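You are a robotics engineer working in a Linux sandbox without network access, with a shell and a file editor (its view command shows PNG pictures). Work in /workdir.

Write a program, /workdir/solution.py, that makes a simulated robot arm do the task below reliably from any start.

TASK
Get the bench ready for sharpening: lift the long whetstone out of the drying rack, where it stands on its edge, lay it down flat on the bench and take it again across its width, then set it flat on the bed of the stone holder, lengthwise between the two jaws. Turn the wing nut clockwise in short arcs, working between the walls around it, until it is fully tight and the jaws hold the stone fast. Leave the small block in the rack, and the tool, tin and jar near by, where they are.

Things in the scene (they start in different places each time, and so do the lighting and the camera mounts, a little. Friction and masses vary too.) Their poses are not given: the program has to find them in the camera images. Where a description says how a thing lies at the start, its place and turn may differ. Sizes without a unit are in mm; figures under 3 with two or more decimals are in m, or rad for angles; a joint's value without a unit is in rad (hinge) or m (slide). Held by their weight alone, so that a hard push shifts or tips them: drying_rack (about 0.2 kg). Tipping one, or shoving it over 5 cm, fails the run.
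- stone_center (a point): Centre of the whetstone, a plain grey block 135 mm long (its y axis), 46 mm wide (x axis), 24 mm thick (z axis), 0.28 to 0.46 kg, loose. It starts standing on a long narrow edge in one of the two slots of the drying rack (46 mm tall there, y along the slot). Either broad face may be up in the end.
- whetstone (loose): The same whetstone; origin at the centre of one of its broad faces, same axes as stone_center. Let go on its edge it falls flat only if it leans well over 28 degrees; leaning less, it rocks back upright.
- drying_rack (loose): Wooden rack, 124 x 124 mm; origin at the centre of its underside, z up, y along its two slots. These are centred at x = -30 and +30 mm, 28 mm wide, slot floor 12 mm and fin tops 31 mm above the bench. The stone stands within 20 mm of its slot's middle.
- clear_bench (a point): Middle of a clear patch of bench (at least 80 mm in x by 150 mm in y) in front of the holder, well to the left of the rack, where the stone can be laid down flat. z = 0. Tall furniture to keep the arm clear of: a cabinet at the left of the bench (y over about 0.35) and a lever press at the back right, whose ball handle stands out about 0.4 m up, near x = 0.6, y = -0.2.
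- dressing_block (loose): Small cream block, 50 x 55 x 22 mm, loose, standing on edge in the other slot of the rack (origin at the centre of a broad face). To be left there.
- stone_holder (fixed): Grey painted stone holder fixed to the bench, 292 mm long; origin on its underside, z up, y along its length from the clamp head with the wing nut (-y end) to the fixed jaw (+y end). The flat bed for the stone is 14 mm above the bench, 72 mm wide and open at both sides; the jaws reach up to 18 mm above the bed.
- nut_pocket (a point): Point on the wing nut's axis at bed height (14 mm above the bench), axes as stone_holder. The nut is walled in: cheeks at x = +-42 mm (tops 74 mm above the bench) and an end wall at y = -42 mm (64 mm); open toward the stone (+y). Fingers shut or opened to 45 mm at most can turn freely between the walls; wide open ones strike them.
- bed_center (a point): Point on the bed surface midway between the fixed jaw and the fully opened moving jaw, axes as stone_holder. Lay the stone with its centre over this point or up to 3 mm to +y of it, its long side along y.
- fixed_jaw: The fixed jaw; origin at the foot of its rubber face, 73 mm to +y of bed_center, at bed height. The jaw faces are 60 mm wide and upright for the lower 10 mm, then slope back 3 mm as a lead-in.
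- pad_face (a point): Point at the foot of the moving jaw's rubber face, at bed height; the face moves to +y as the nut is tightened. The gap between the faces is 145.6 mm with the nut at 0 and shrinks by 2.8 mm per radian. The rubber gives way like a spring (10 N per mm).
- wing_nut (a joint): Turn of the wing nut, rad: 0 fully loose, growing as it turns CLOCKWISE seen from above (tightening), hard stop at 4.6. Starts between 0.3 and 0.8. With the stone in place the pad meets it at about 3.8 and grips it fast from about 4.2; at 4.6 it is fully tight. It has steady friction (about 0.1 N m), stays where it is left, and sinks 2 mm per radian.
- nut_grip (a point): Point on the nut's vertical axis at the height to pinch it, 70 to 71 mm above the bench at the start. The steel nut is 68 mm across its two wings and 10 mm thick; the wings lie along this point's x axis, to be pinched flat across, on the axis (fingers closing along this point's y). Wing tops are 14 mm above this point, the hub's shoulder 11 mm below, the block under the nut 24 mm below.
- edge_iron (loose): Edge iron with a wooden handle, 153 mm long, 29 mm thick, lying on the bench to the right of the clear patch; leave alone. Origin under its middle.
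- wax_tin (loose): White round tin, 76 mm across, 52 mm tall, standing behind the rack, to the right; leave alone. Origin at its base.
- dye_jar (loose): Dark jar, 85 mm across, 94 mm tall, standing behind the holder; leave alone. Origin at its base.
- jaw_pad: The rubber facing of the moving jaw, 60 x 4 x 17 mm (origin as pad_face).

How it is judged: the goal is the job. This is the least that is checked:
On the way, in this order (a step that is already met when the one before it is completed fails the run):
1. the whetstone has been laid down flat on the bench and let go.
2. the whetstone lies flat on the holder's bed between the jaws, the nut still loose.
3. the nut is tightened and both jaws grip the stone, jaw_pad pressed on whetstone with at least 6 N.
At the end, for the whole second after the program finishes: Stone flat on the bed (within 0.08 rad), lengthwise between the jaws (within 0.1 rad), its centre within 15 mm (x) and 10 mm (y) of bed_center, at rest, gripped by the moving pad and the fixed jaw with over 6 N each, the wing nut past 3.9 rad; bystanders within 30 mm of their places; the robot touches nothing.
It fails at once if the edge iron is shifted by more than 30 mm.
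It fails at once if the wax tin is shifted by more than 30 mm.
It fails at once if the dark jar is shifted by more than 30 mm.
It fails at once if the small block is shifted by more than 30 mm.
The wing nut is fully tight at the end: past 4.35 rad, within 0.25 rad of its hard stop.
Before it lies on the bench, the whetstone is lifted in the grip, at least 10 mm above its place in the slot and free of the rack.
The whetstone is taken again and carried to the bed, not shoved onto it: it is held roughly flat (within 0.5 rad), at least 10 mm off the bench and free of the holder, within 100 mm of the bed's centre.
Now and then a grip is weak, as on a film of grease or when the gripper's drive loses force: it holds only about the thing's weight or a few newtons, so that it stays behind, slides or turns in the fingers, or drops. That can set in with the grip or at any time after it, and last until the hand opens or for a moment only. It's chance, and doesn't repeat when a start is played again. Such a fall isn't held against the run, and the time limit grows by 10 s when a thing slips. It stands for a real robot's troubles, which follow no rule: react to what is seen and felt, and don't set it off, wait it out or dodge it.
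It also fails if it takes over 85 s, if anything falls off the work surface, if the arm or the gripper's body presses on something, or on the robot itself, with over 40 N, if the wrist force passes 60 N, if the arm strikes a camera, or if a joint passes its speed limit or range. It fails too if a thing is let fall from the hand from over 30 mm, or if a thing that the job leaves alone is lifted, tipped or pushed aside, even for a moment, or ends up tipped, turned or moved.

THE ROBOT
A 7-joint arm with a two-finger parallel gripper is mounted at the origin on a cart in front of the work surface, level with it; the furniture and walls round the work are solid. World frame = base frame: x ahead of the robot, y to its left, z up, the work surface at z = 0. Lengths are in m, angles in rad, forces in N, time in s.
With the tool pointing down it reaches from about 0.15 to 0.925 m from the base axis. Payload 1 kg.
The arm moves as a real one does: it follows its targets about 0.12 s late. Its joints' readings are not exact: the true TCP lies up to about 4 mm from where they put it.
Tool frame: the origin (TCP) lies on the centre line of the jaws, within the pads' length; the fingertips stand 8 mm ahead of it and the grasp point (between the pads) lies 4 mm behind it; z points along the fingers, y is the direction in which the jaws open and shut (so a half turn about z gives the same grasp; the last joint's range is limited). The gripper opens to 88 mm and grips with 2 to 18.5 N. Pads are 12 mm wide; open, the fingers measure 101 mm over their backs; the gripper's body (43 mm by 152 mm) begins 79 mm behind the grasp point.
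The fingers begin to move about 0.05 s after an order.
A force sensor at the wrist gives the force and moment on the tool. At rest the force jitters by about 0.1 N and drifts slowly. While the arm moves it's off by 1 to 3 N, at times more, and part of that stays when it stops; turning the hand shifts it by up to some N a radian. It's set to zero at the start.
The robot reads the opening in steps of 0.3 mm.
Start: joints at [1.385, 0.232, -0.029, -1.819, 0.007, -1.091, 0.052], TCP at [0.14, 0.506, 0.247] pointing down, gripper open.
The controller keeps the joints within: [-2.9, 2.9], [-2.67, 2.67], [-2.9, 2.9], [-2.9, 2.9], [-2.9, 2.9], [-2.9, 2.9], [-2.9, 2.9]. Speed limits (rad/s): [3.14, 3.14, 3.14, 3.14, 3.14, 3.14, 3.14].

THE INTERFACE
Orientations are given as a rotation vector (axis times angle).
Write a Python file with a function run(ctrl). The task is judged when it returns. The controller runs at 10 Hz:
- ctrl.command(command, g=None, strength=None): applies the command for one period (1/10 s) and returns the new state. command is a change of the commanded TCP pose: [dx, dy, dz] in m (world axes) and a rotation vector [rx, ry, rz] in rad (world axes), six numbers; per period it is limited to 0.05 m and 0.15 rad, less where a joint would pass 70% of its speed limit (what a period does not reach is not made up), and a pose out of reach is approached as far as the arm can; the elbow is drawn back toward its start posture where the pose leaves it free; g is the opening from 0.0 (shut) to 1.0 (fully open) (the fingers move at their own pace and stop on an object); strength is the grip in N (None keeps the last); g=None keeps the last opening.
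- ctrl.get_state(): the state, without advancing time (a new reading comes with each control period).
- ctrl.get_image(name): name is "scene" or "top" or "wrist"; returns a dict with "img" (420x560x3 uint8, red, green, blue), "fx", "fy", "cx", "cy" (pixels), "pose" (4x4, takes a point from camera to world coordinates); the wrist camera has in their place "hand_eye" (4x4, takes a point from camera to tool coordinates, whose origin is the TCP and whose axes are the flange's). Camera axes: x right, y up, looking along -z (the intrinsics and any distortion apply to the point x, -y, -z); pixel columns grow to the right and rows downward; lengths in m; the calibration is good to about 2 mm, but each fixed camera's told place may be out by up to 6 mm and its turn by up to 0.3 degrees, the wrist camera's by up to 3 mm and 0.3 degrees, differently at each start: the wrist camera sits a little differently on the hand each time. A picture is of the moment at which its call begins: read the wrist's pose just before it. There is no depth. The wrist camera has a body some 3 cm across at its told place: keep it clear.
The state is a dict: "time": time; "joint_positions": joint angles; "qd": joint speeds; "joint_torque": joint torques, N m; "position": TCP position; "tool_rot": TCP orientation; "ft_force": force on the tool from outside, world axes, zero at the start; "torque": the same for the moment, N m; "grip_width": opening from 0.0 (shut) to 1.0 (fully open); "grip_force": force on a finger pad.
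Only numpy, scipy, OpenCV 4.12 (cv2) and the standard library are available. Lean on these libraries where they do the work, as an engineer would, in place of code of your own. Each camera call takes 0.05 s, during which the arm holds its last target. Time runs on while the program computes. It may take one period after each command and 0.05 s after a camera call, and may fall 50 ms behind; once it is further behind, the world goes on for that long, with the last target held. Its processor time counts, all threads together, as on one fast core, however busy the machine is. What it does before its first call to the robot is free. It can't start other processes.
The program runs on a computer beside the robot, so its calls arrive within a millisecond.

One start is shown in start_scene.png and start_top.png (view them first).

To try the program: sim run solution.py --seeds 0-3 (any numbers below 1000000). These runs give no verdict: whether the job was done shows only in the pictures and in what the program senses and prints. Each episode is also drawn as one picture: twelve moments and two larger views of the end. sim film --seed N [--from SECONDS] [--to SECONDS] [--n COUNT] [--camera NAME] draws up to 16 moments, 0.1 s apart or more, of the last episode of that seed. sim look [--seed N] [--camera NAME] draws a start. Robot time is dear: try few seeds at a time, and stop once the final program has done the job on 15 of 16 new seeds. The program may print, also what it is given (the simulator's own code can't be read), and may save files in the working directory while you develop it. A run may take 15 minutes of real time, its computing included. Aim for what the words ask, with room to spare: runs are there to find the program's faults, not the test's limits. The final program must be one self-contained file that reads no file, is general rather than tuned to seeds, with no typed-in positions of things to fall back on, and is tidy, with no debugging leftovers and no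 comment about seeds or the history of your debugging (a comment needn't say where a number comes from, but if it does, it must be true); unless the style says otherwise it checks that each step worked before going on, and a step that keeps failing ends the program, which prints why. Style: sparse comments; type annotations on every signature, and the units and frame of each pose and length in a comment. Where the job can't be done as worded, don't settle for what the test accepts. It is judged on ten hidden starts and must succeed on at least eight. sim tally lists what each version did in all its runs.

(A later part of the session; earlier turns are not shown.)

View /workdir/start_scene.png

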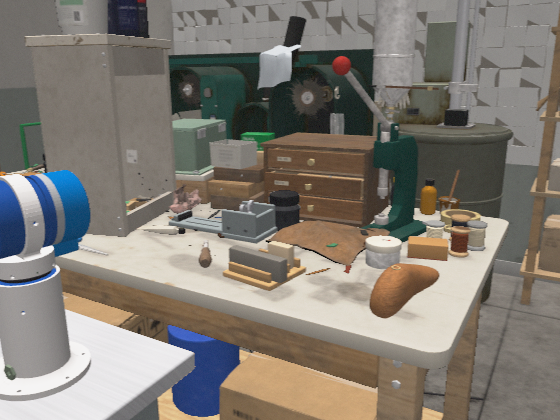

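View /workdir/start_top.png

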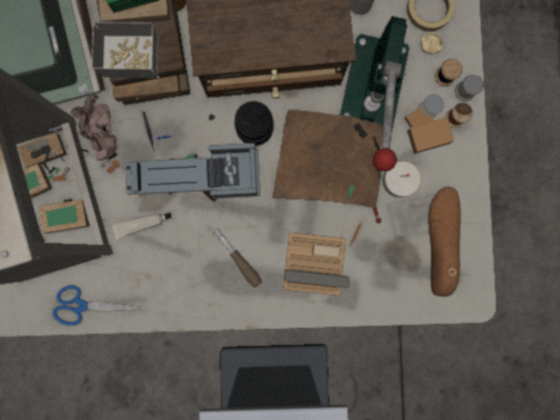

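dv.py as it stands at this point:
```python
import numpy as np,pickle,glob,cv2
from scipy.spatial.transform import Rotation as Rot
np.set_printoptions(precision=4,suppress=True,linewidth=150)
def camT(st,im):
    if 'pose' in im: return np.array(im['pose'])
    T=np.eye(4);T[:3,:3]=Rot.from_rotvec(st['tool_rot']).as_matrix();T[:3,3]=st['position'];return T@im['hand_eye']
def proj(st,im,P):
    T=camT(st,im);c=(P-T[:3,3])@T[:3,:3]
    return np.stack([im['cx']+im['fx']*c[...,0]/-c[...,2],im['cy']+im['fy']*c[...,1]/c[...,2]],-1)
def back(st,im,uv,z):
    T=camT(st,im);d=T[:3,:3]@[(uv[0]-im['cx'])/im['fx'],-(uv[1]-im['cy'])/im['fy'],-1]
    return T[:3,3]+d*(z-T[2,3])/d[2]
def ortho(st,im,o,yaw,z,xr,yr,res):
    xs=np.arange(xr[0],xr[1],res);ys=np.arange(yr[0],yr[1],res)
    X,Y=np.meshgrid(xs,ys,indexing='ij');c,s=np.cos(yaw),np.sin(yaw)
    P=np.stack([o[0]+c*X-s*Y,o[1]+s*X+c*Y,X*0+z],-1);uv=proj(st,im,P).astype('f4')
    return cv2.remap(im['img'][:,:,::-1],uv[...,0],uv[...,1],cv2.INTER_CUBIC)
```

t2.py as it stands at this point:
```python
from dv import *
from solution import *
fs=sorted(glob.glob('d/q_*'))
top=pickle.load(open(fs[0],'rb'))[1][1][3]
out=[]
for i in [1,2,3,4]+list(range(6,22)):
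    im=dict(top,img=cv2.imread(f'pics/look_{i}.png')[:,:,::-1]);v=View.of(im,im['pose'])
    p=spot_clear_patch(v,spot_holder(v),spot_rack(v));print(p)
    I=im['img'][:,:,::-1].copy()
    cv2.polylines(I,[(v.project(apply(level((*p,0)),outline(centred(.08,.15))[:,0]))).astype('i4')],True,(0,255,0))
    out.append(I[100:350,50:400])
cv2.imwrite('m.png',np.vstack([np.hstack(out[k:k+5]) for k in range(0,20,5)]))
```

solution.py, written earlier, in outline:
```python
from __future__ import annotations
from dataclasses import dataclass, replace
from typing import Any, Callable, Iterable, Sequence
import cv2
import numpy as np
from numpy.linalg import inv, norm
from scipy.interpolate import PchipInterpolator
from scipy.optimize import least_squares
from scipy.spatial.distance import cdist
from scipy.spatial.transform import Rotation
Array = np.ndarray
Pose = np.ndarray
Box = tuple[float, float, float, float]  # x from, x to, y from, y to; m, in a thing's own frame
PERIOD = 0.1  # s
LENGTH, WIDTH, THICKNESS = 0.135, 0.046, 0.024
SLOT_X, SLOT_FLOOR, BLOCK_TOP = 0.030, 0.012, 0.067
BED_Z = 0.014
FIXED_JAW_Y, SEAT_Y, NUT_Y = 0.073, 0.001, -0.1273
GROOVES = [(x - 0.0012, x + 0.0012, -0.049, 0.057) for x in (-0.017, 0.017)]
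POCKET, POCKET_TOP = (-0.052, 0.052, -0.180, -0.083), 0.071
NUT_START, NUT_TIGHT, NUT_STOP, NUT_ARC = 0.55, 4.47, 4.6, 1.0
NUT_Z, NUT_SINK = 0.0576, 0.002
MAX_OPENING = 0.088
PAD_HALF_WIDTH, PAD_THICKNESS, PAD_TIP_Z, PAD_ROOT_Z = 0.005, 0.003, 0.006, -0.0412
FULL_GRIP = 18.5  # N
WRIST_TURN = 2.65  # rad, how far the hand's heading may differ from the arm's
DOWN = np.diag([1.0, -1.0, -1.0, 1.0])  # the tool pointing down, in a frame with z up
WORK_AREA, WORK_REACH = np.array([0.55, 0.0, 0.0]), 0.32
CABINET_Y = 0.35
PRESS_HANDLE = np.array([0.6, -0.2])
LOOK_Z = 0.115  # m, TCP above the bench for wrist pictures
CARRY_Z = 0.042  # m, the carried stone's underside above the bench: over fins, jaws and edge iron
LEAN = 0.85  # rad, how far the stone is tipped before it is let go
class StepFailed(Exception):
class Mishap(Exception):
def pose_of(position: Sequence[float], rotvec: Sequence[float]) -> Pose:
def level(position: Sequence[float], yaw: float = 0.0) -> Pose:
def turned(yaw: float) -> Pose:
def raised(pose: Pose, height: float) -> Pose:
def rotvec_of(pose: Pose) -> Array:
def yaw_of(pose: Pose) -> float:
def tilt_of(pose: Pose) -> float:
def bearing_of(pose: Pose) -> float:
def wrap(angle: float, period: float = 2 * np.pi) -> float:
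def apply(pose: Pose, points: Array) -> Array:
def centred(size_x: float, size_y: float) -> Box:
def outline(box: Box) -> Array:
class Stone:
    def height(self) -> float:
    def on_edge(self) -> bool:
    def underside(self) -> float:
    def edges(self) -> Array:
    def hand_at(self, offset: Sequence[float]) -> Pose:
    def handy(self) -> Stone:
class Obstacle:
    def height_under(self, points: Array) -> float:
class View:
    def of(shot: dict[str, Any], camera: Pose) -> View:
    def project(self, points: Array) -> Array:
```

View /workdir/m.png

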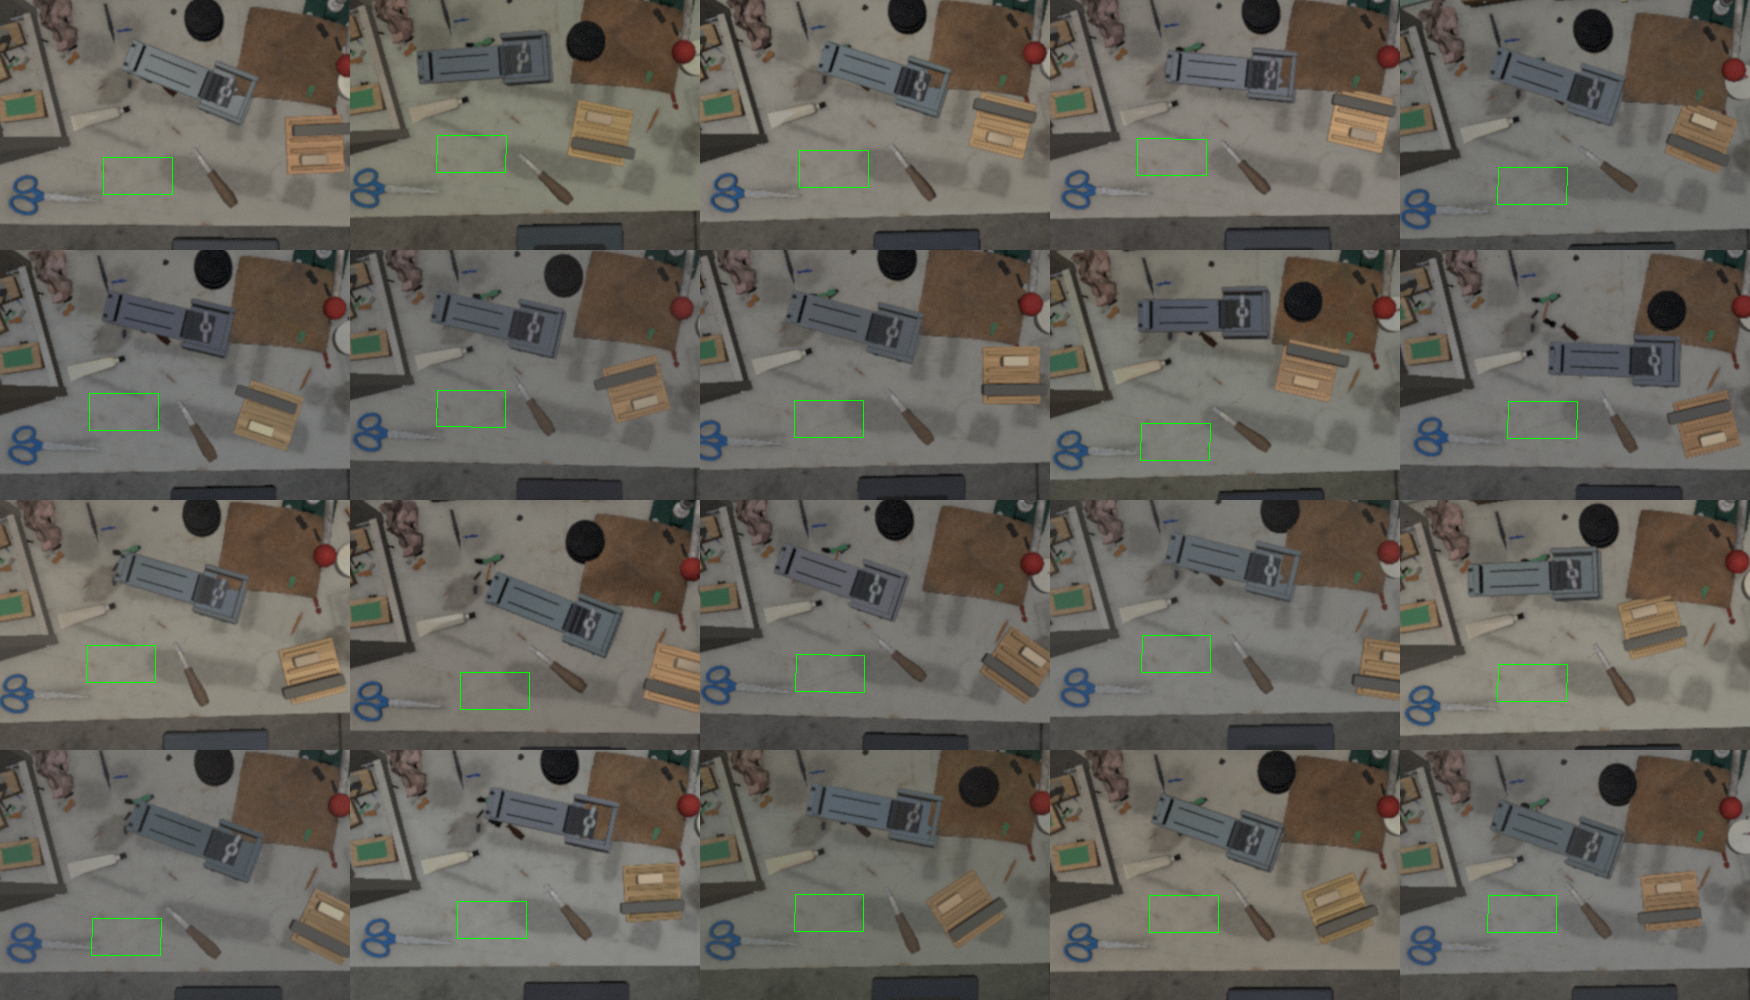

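```bash
cd /workdir; cat solution.py hook.py > dev.py; sim run dev.py --seeds 1
```

```text
seed 1: ran (55.83 s, 1.18 s of it while the program computed)
  peaks (forces smoothed over 0.04 s; joint_speed as a share of its limit): {'wrist_N': 20.06, 'joint_speed': 0.4}
  printed:
    top [0.646  0.2202 0.014 ] 0.06000000000000083 [ 0.4909 -0.0645  0.    ] -0.20159265358979983 [0.4475 0.228 ]
    calib [-0.64   -1.7744 -0.0731] [ 3.6442  0.0003 -0.8736] 0.9696969696969697
    calib [-0.6893 -1.806   0.0305] [ 3.4979  0.0002 -1.5084] 0.9545454545454546
    holder [0.65   0.2159 0.0137] 0.04719707312079774 0.9371664524078369 1.0
       stone cand 0.024 0.81 0.84 [ 0.4656 -0.077   0.0476] [-0.0616  0.3223 -0.235 ]
     colour [97.4207 90.9511 80.6063] [97.1184 91.5424 81.0641]
    STONE 5.5 0.024 [ 0.4656 -0.077   0.0476] 0.0018764770154890142 -0.25319048689648477
    7.9 s: the fingers landed on something; trying again
       stone cand 0.024 0.07 0.0 [ 0.4514 -0.0613  0.0507] [0.    0.    1.209]
     colour [97.4207 90.9511 80.6063] [115.0385 109.702   96.9514]
       stone cand 0.046 0.39 0.71 [ 0.4681 -0.0648  0.0129] [-0.0052  0.0097  2.9046]
       stone cand 0.024 0.77 0.97 [ 0.4667 -0.0779  0.0546] [-0.2671  0.0519  2.8961]
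       stone cand 0.024 0.83 0.91 [ 0.4677 -0.0801  0.0548] [ 0.083   0.4314 -0.2274]
     colour [97.4207 90.9511 80.6063] [96.7123 90.8487 80.4582]
    STONE 12.7 0.024 [ 0.4677 -0.0801  0.0548] 0.009122132924891758 -0.22339885676230464
    15.4 s: the fingers landed on something; trying again
       stone cand 0.024 0.07 0.0 [ 0.4489 -0.063   0.0507] [0.     0.     1.1276]
     colour [97.4207 90.9511 80.6063] [116.0551 110.1445  98.2736]
       stone cand 0.046 0.4 0.72 [ 0.4705 -0.0659  0.0111] [ 0.0112 -0.0072  2.9071]
       stone cand 0.024 0.78 0.97 [ 0.4691 -0.0802  0.0548] [-0.267   0.0374  2.8963]
       stone cand 0.024 0.84 0.91 [ 0.4702 -0.0821  0.0549] [ 0.0801  0.4305 -0.2248]
     colour [97.4207 90.9511 80.6063] [96.6037 90.7653 80.3858]
    STONE 20.2 0.024 [ 0.4702 -0.0821  0.0549] 0.00921049686152571 -0.22128713539203074
    22.9 s: the fingers landed on something; trying again
       stone cand 0.024 0.08 0.0 [ 0.4483 -0.0638  0.0507] [0.     0.     1.1308]
     colour [97.4207 90.9511 80.6063] [116.3583 111.1564  98.9549]
       stone cand 0.046 0.41 0.7 [ 0.4763 -0.0764  0.0328] [-0.3842  0.0172  2.8766]
       stone cand 0.024 0.79 1.0 [ 0.4724 -0.0829  0.0548] [-0.2675  0.037   2.8977]
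       stone cand 0.024 0.83 0.89 [ 0.4734 -0.0848  0.0551] [ 0.0859  0.4329 -0.2228]
     colour [97.4207 90.9511 80.6063] [96.2783 90.6427 80.0682]
    STONE 27.7 0.024 [ 0.4734 -0.0848  0.0551] 0.009420788553440487 -0.21779321538816432
    30.4 s: the fingers landed on something; trying again
       stone cand 0.024 0.08 0.0 [ 0.4427 -0.0619  0.0507] [0.     0.     1.1915]
     colour [97.4207 90.9511 80.6063] [117.1852 111.8455  99.8345]
       stone cand 0.046 0.41 0.7 [ 0.4786 -0.0776  0.0308] [-0.336   0.0353  2.8853]
       stone cand 0.024 0.8 0.99 [ 0.4748 -0.0849  0.0548] [-0.2527  0.0522  2.8992]
       stone cand 0.024 0.83 0.91 [ 0.4758 -0.0872  0.0563] [ 0.0965  0.4439 -0.2224]
     colour [97.4207 90.9511 80.6063] [96.4231 90.7506 80.3403]
    STONE 35.3 0.024 [ 0.4758 -0.0872  0.0563] 0.010624897398292671 -0.2150652720403391
    38.1 s: the fingers landed on something; trying again
       stone cand 0.024 0.08 0.0 [ 0.4438 -0.0636  0.0507] [0.     0.     1.1893]
     colour [97.4207 90.9511 80.6063] [117.229  112.2089  99.836 ]
       stone cand 0.046 0.41 0.68 [ 0.4802 -0.0794  0.031 ] [-0.3341  0.0266  2.884 ]
       stone cand 0.024 0.8 1.0 [ 0.4763 -0.0871  0.0549] [-0.2618  0.02    2.8902]
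       stone cand 0.024 0.83 0.89 [ 0.4774 -0.0888  0.0555] [ 0.0937  0.4299 -0.2229]
     colour [97.4207 90.9511 80.6063] [96.564  90.8219 80.6158]
    STONE 42.9 0.024 [ 0.4774 -0.0888  0.0555] 0.009802402749877696 -0.21601532102902035
    45.6 s: the fingers landed on something; trying again
       stone cand 0.024 0.08 0.0 [ 0.4603 -0.0662  0.0507] [0.     0.     1.3547]
     colour [97.4207 90.9511 80.6063] [115.0348 109.8569  98.3914]
       stone cand 0.046 0.41 0.76 [ 0.4794 -0.0737  0.0101] [0.0423 0.0035 2.9053]
       stone cand 0.024 0.8 0.99 [ 0.4781 -0.0886  0.0549] [-0.2716  0.0267  2.89  ]
       stone cand 0.024 0.83 0.93 [ 0.4791 -0.0904  0.0563] [ 0.1098  0.4479 -0.22  ]
     colour [97.4207 90.9511 80.6063] [96.8119 90.8598 80.5458]
    STONE 50.7 0.024 [ 0.4791 -0.0904  0.0563] 0.010605338726335838 -0.2092592495118627
    53.5 s: the fingers landed on something; trying again
    gave up: the stone could not be seated in the holder
    d/r_1799216647877.pkl
seed 1 drawn, picture: /workdir/pics/film_4_1.png
1 run
```

```bash
cd /workdir; cat > t2.py <<'E'
from dv import *
from solution import *
log,ims=pickle.load(open(sorted(glob.glob('d/r_*'))[-1],'rb'))
out=[cv2.resize(ims[k][2]['img'][:,:,::-1],None,fx=1.7,fy=1.7,interpolation=cv2.INTER_CUBIC) for k in (3,4)]
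n,st,im=ims[4]
a=cv2.resize(im['img'][70:210,230:370,::-1],None,fx=6.8,fy=6.8,interpolation=cv2.INTER_CUBIC)
b=cv2.resize(im['img'][230:370,230:370,::-1],None,fx=6.8,fy=6.8,interpolation=cv2.INTER_CUBIC)
cv2.imwrite('m.png',np.vstack([np.hstack(out),np.hstack([a,b])]))
print(im['img'][200,250:340,1])
E
python3 t2.py
```

View /workdir/m.png

```text
[136 127 107 105 114 117 120 126 123 120 127 120 122 119 112 105  91  90 107 111  78  68  82  88  92  92  90  92  89  90  93  90  90  92  95  94  92
  87  90  93  92  89  94  90  92  95  89  94  94  94  90  87  94  90  95  96  89  90  94  93  92  90  92  93  84  77  71  89 109 116 118 120 126 123
 124 120 121 119 120 117 108 106 119 120 123 126 128 128 130 131]
```

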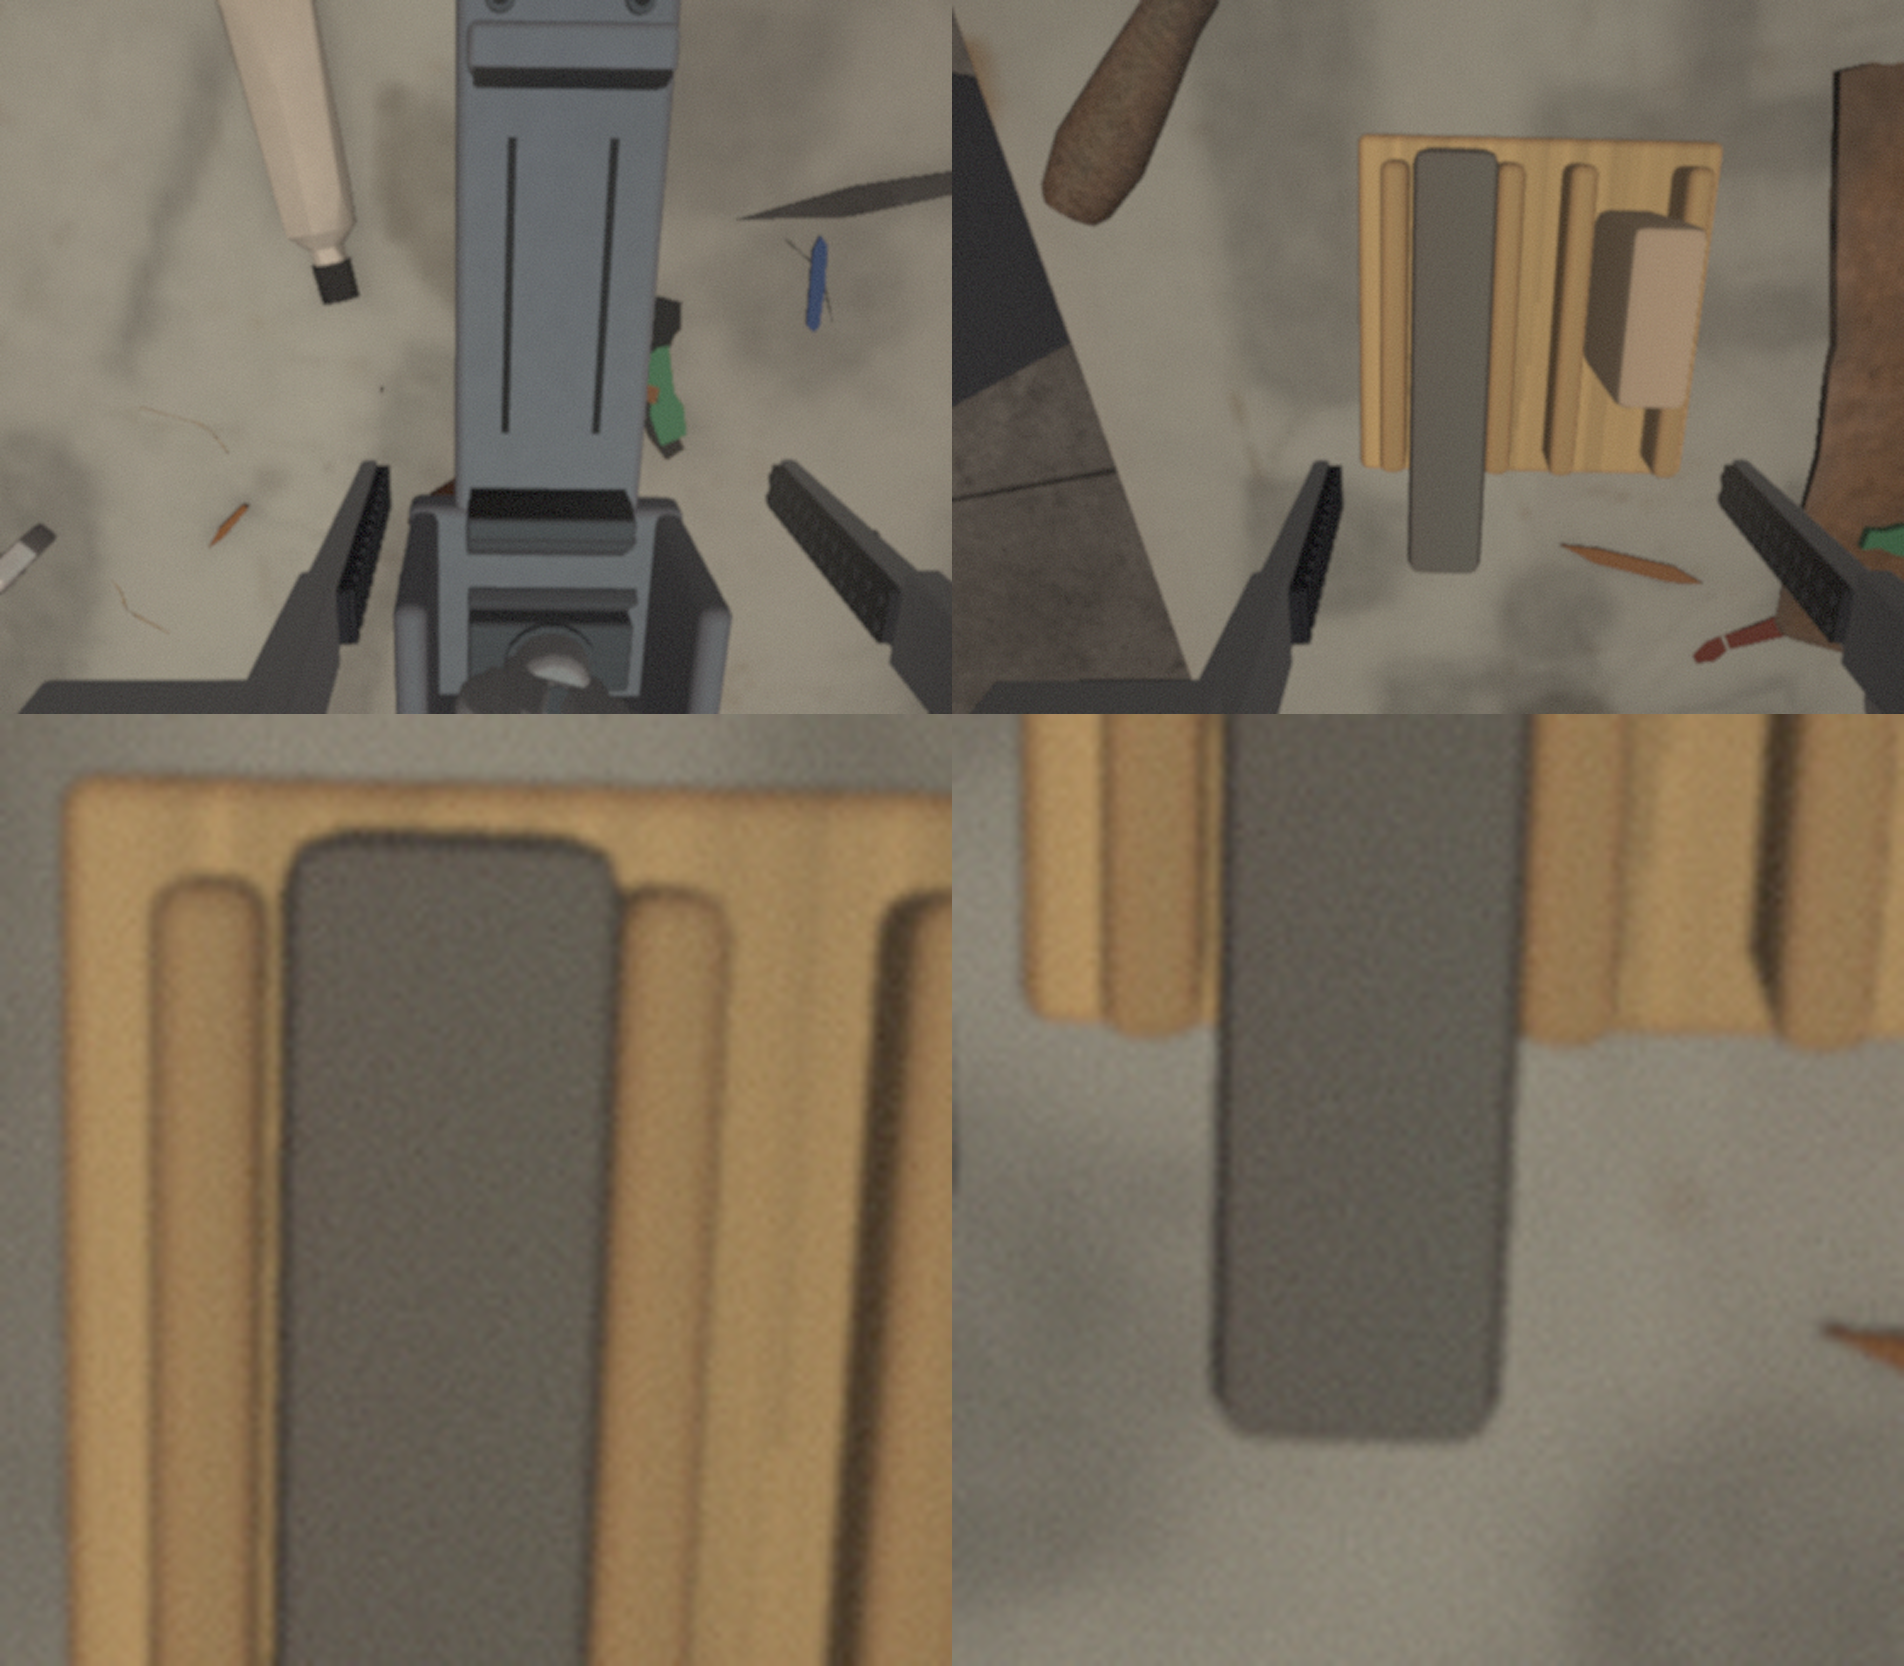

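```bash
cd /workdir; cat > t2.py <<'E'
from dv import *
from solution import *
log,ims=pickle.load(open(sorted(glob.glob('d/r_*'))[-1],'rb'))
fix=inv(pose_of(np.array([-0.6893,-1.806,0.03])*1e-3,np.array([3.5,0,-1.5])*1e-3))
col=np.array([97.4,91,80.6],'f4')
def unlike(view,colour):
    ratio = cv2.log((view.img + 1) / (colour + 1))
    shade = ratio.mean(axis=2); tint = ratio.var(axis=2)
    d=(shade/.12)**2+tint/.05**2
    return replace(view,img=100*(1-1/(1+d*d)))
out=[]
for k in (4,5,6):
    n,st,im=ims[k];tool=pose_of(st['position'],st['tool_rot']);v=View.of(im,tool@fix@im['hand_eye']);mask_hand(v,tool,.088)
    u=unlike(v,col);out.append(cv2.resize((u.img*2.5*v.visible).astype('u1'),None,fx=1.2,fy=1.2))
    g=level((.4660,-.078,.0577),-.23)
    for ins in (.0008,.0012,.0016,.002):
      for sp in ((1e-5,1e-5),(.05,.03)):
        p,sh=fit_edges(u,outline(centred(.024-2*ins,.135-2*ins)),g,(.003,.003,.008,*sp,.03),(8,4,2))
        print(k,ins,p[:3,3]*1e3,rotvec_of(p),sh)
cv2.imwrite('m.png',np.hstack(out))
E
python3 t2.py
```

View /workdir/m.png

```text
4 0.0008 [465.5294 -76.395   55.4966] [-0.     0.    -0.221] 0.6216216216216216
4 0.0008 [465.2873 -76.2862  56.4355] [ 0.0428  0.278  -0.2201] 0.918918918918919
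4 0.0012 [465.2267 -75.918   56.6455] [-0.      0.     -0.2221] 0.918918918918919
4 0.0012 [465.2824 -75.9023  55.2425] [-0.0213  0.0273 -0.224 ] 0.9459459459459459
4 0.0016 [465.2155 -75.3638  58.3821] [ 0.     -0.     -0.2246] 0.9861111111111112
4 0.0016 [465.1487 -75.3324  60.5548] [ 0.0347 -0.0044 -0.2233] 1.0
4 0.002 [465.487  -74.9765  59.6341] [ 0.   -0.   -0.23] 0.6944444444444444
4 0.002 [465.0731 -74.4863  67.0163] [ 0.0978 -0.0236 -0.2218] 1.0
5 0.0008 [467.1779 -78.3508  56.3879] [-0.     -0.     -0.2366] 0.6891891891891891
5 0.0008 [467.6434 -77.4756  56.5191] [-0.0542 -0.0946 -0.2247] 0.9864864864864865
5 0.0012 [467.7892 -78.4821  57.7288] [-0.     -0.     -0.2376] 0.972972972972973
5 0.0012 [468.0465 -77.4911  57.777 ] [-0.0462 -0.0059 -0.2263] 0.972972972972973
5 0.0016 [468.3382 -78.5813  59.3717] [ 0.      0.     -0.2358] 0.9027777777777778
5 0.0016 [468.481  -77.4963  59.0611] [-0.0353  0.1142 -0.2282] 0.9583333333333334
5 0.002 [469.0323 -78.7027  60.3901] [ 0.      0.     -0.2353] 0.5833333333333334
5 0.002 [469.9268 -75.5372  61.955 ] [-0.1239  0.2278 -0.2171] 0.8888888888888888
6 0.0008 [468.1602 -79.2362  55.6714] [-0.      0.     -0.2357] 0.6216216216216216
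6 0.0008 [467.8494 -79.2869  57.1473] [ 0.063   0.2978 -0.2321] 0.9054054054054054
6 0.0012 [467.8406 -78.8463  56.7644] [-0.      0.     -0.2362] 0.918918918918919
6 0.0012 [467.9388 -78.6274  55.3617] [-0.0262  0.0243 -0.2385] 0.9324324324324325
6 0.0016 [467.8408 -78.4057  58.3916] [ 0.   -0.   -0.24] 0.9583333333333334
6 0.0016 [467.7252 -78.6415  60.5502] [ 0.04   -0.0031 -0.2379] 0.9861111111111112
6 0.002 [468.1684 -78.1422  59.6101] [ 0.     -0.     -0.2426] 0.6527777777777778
6 0.002 [467.589  -78.3747  66.6315] [ 0.1073 -0.0187 -0.237 ] 1.0
```

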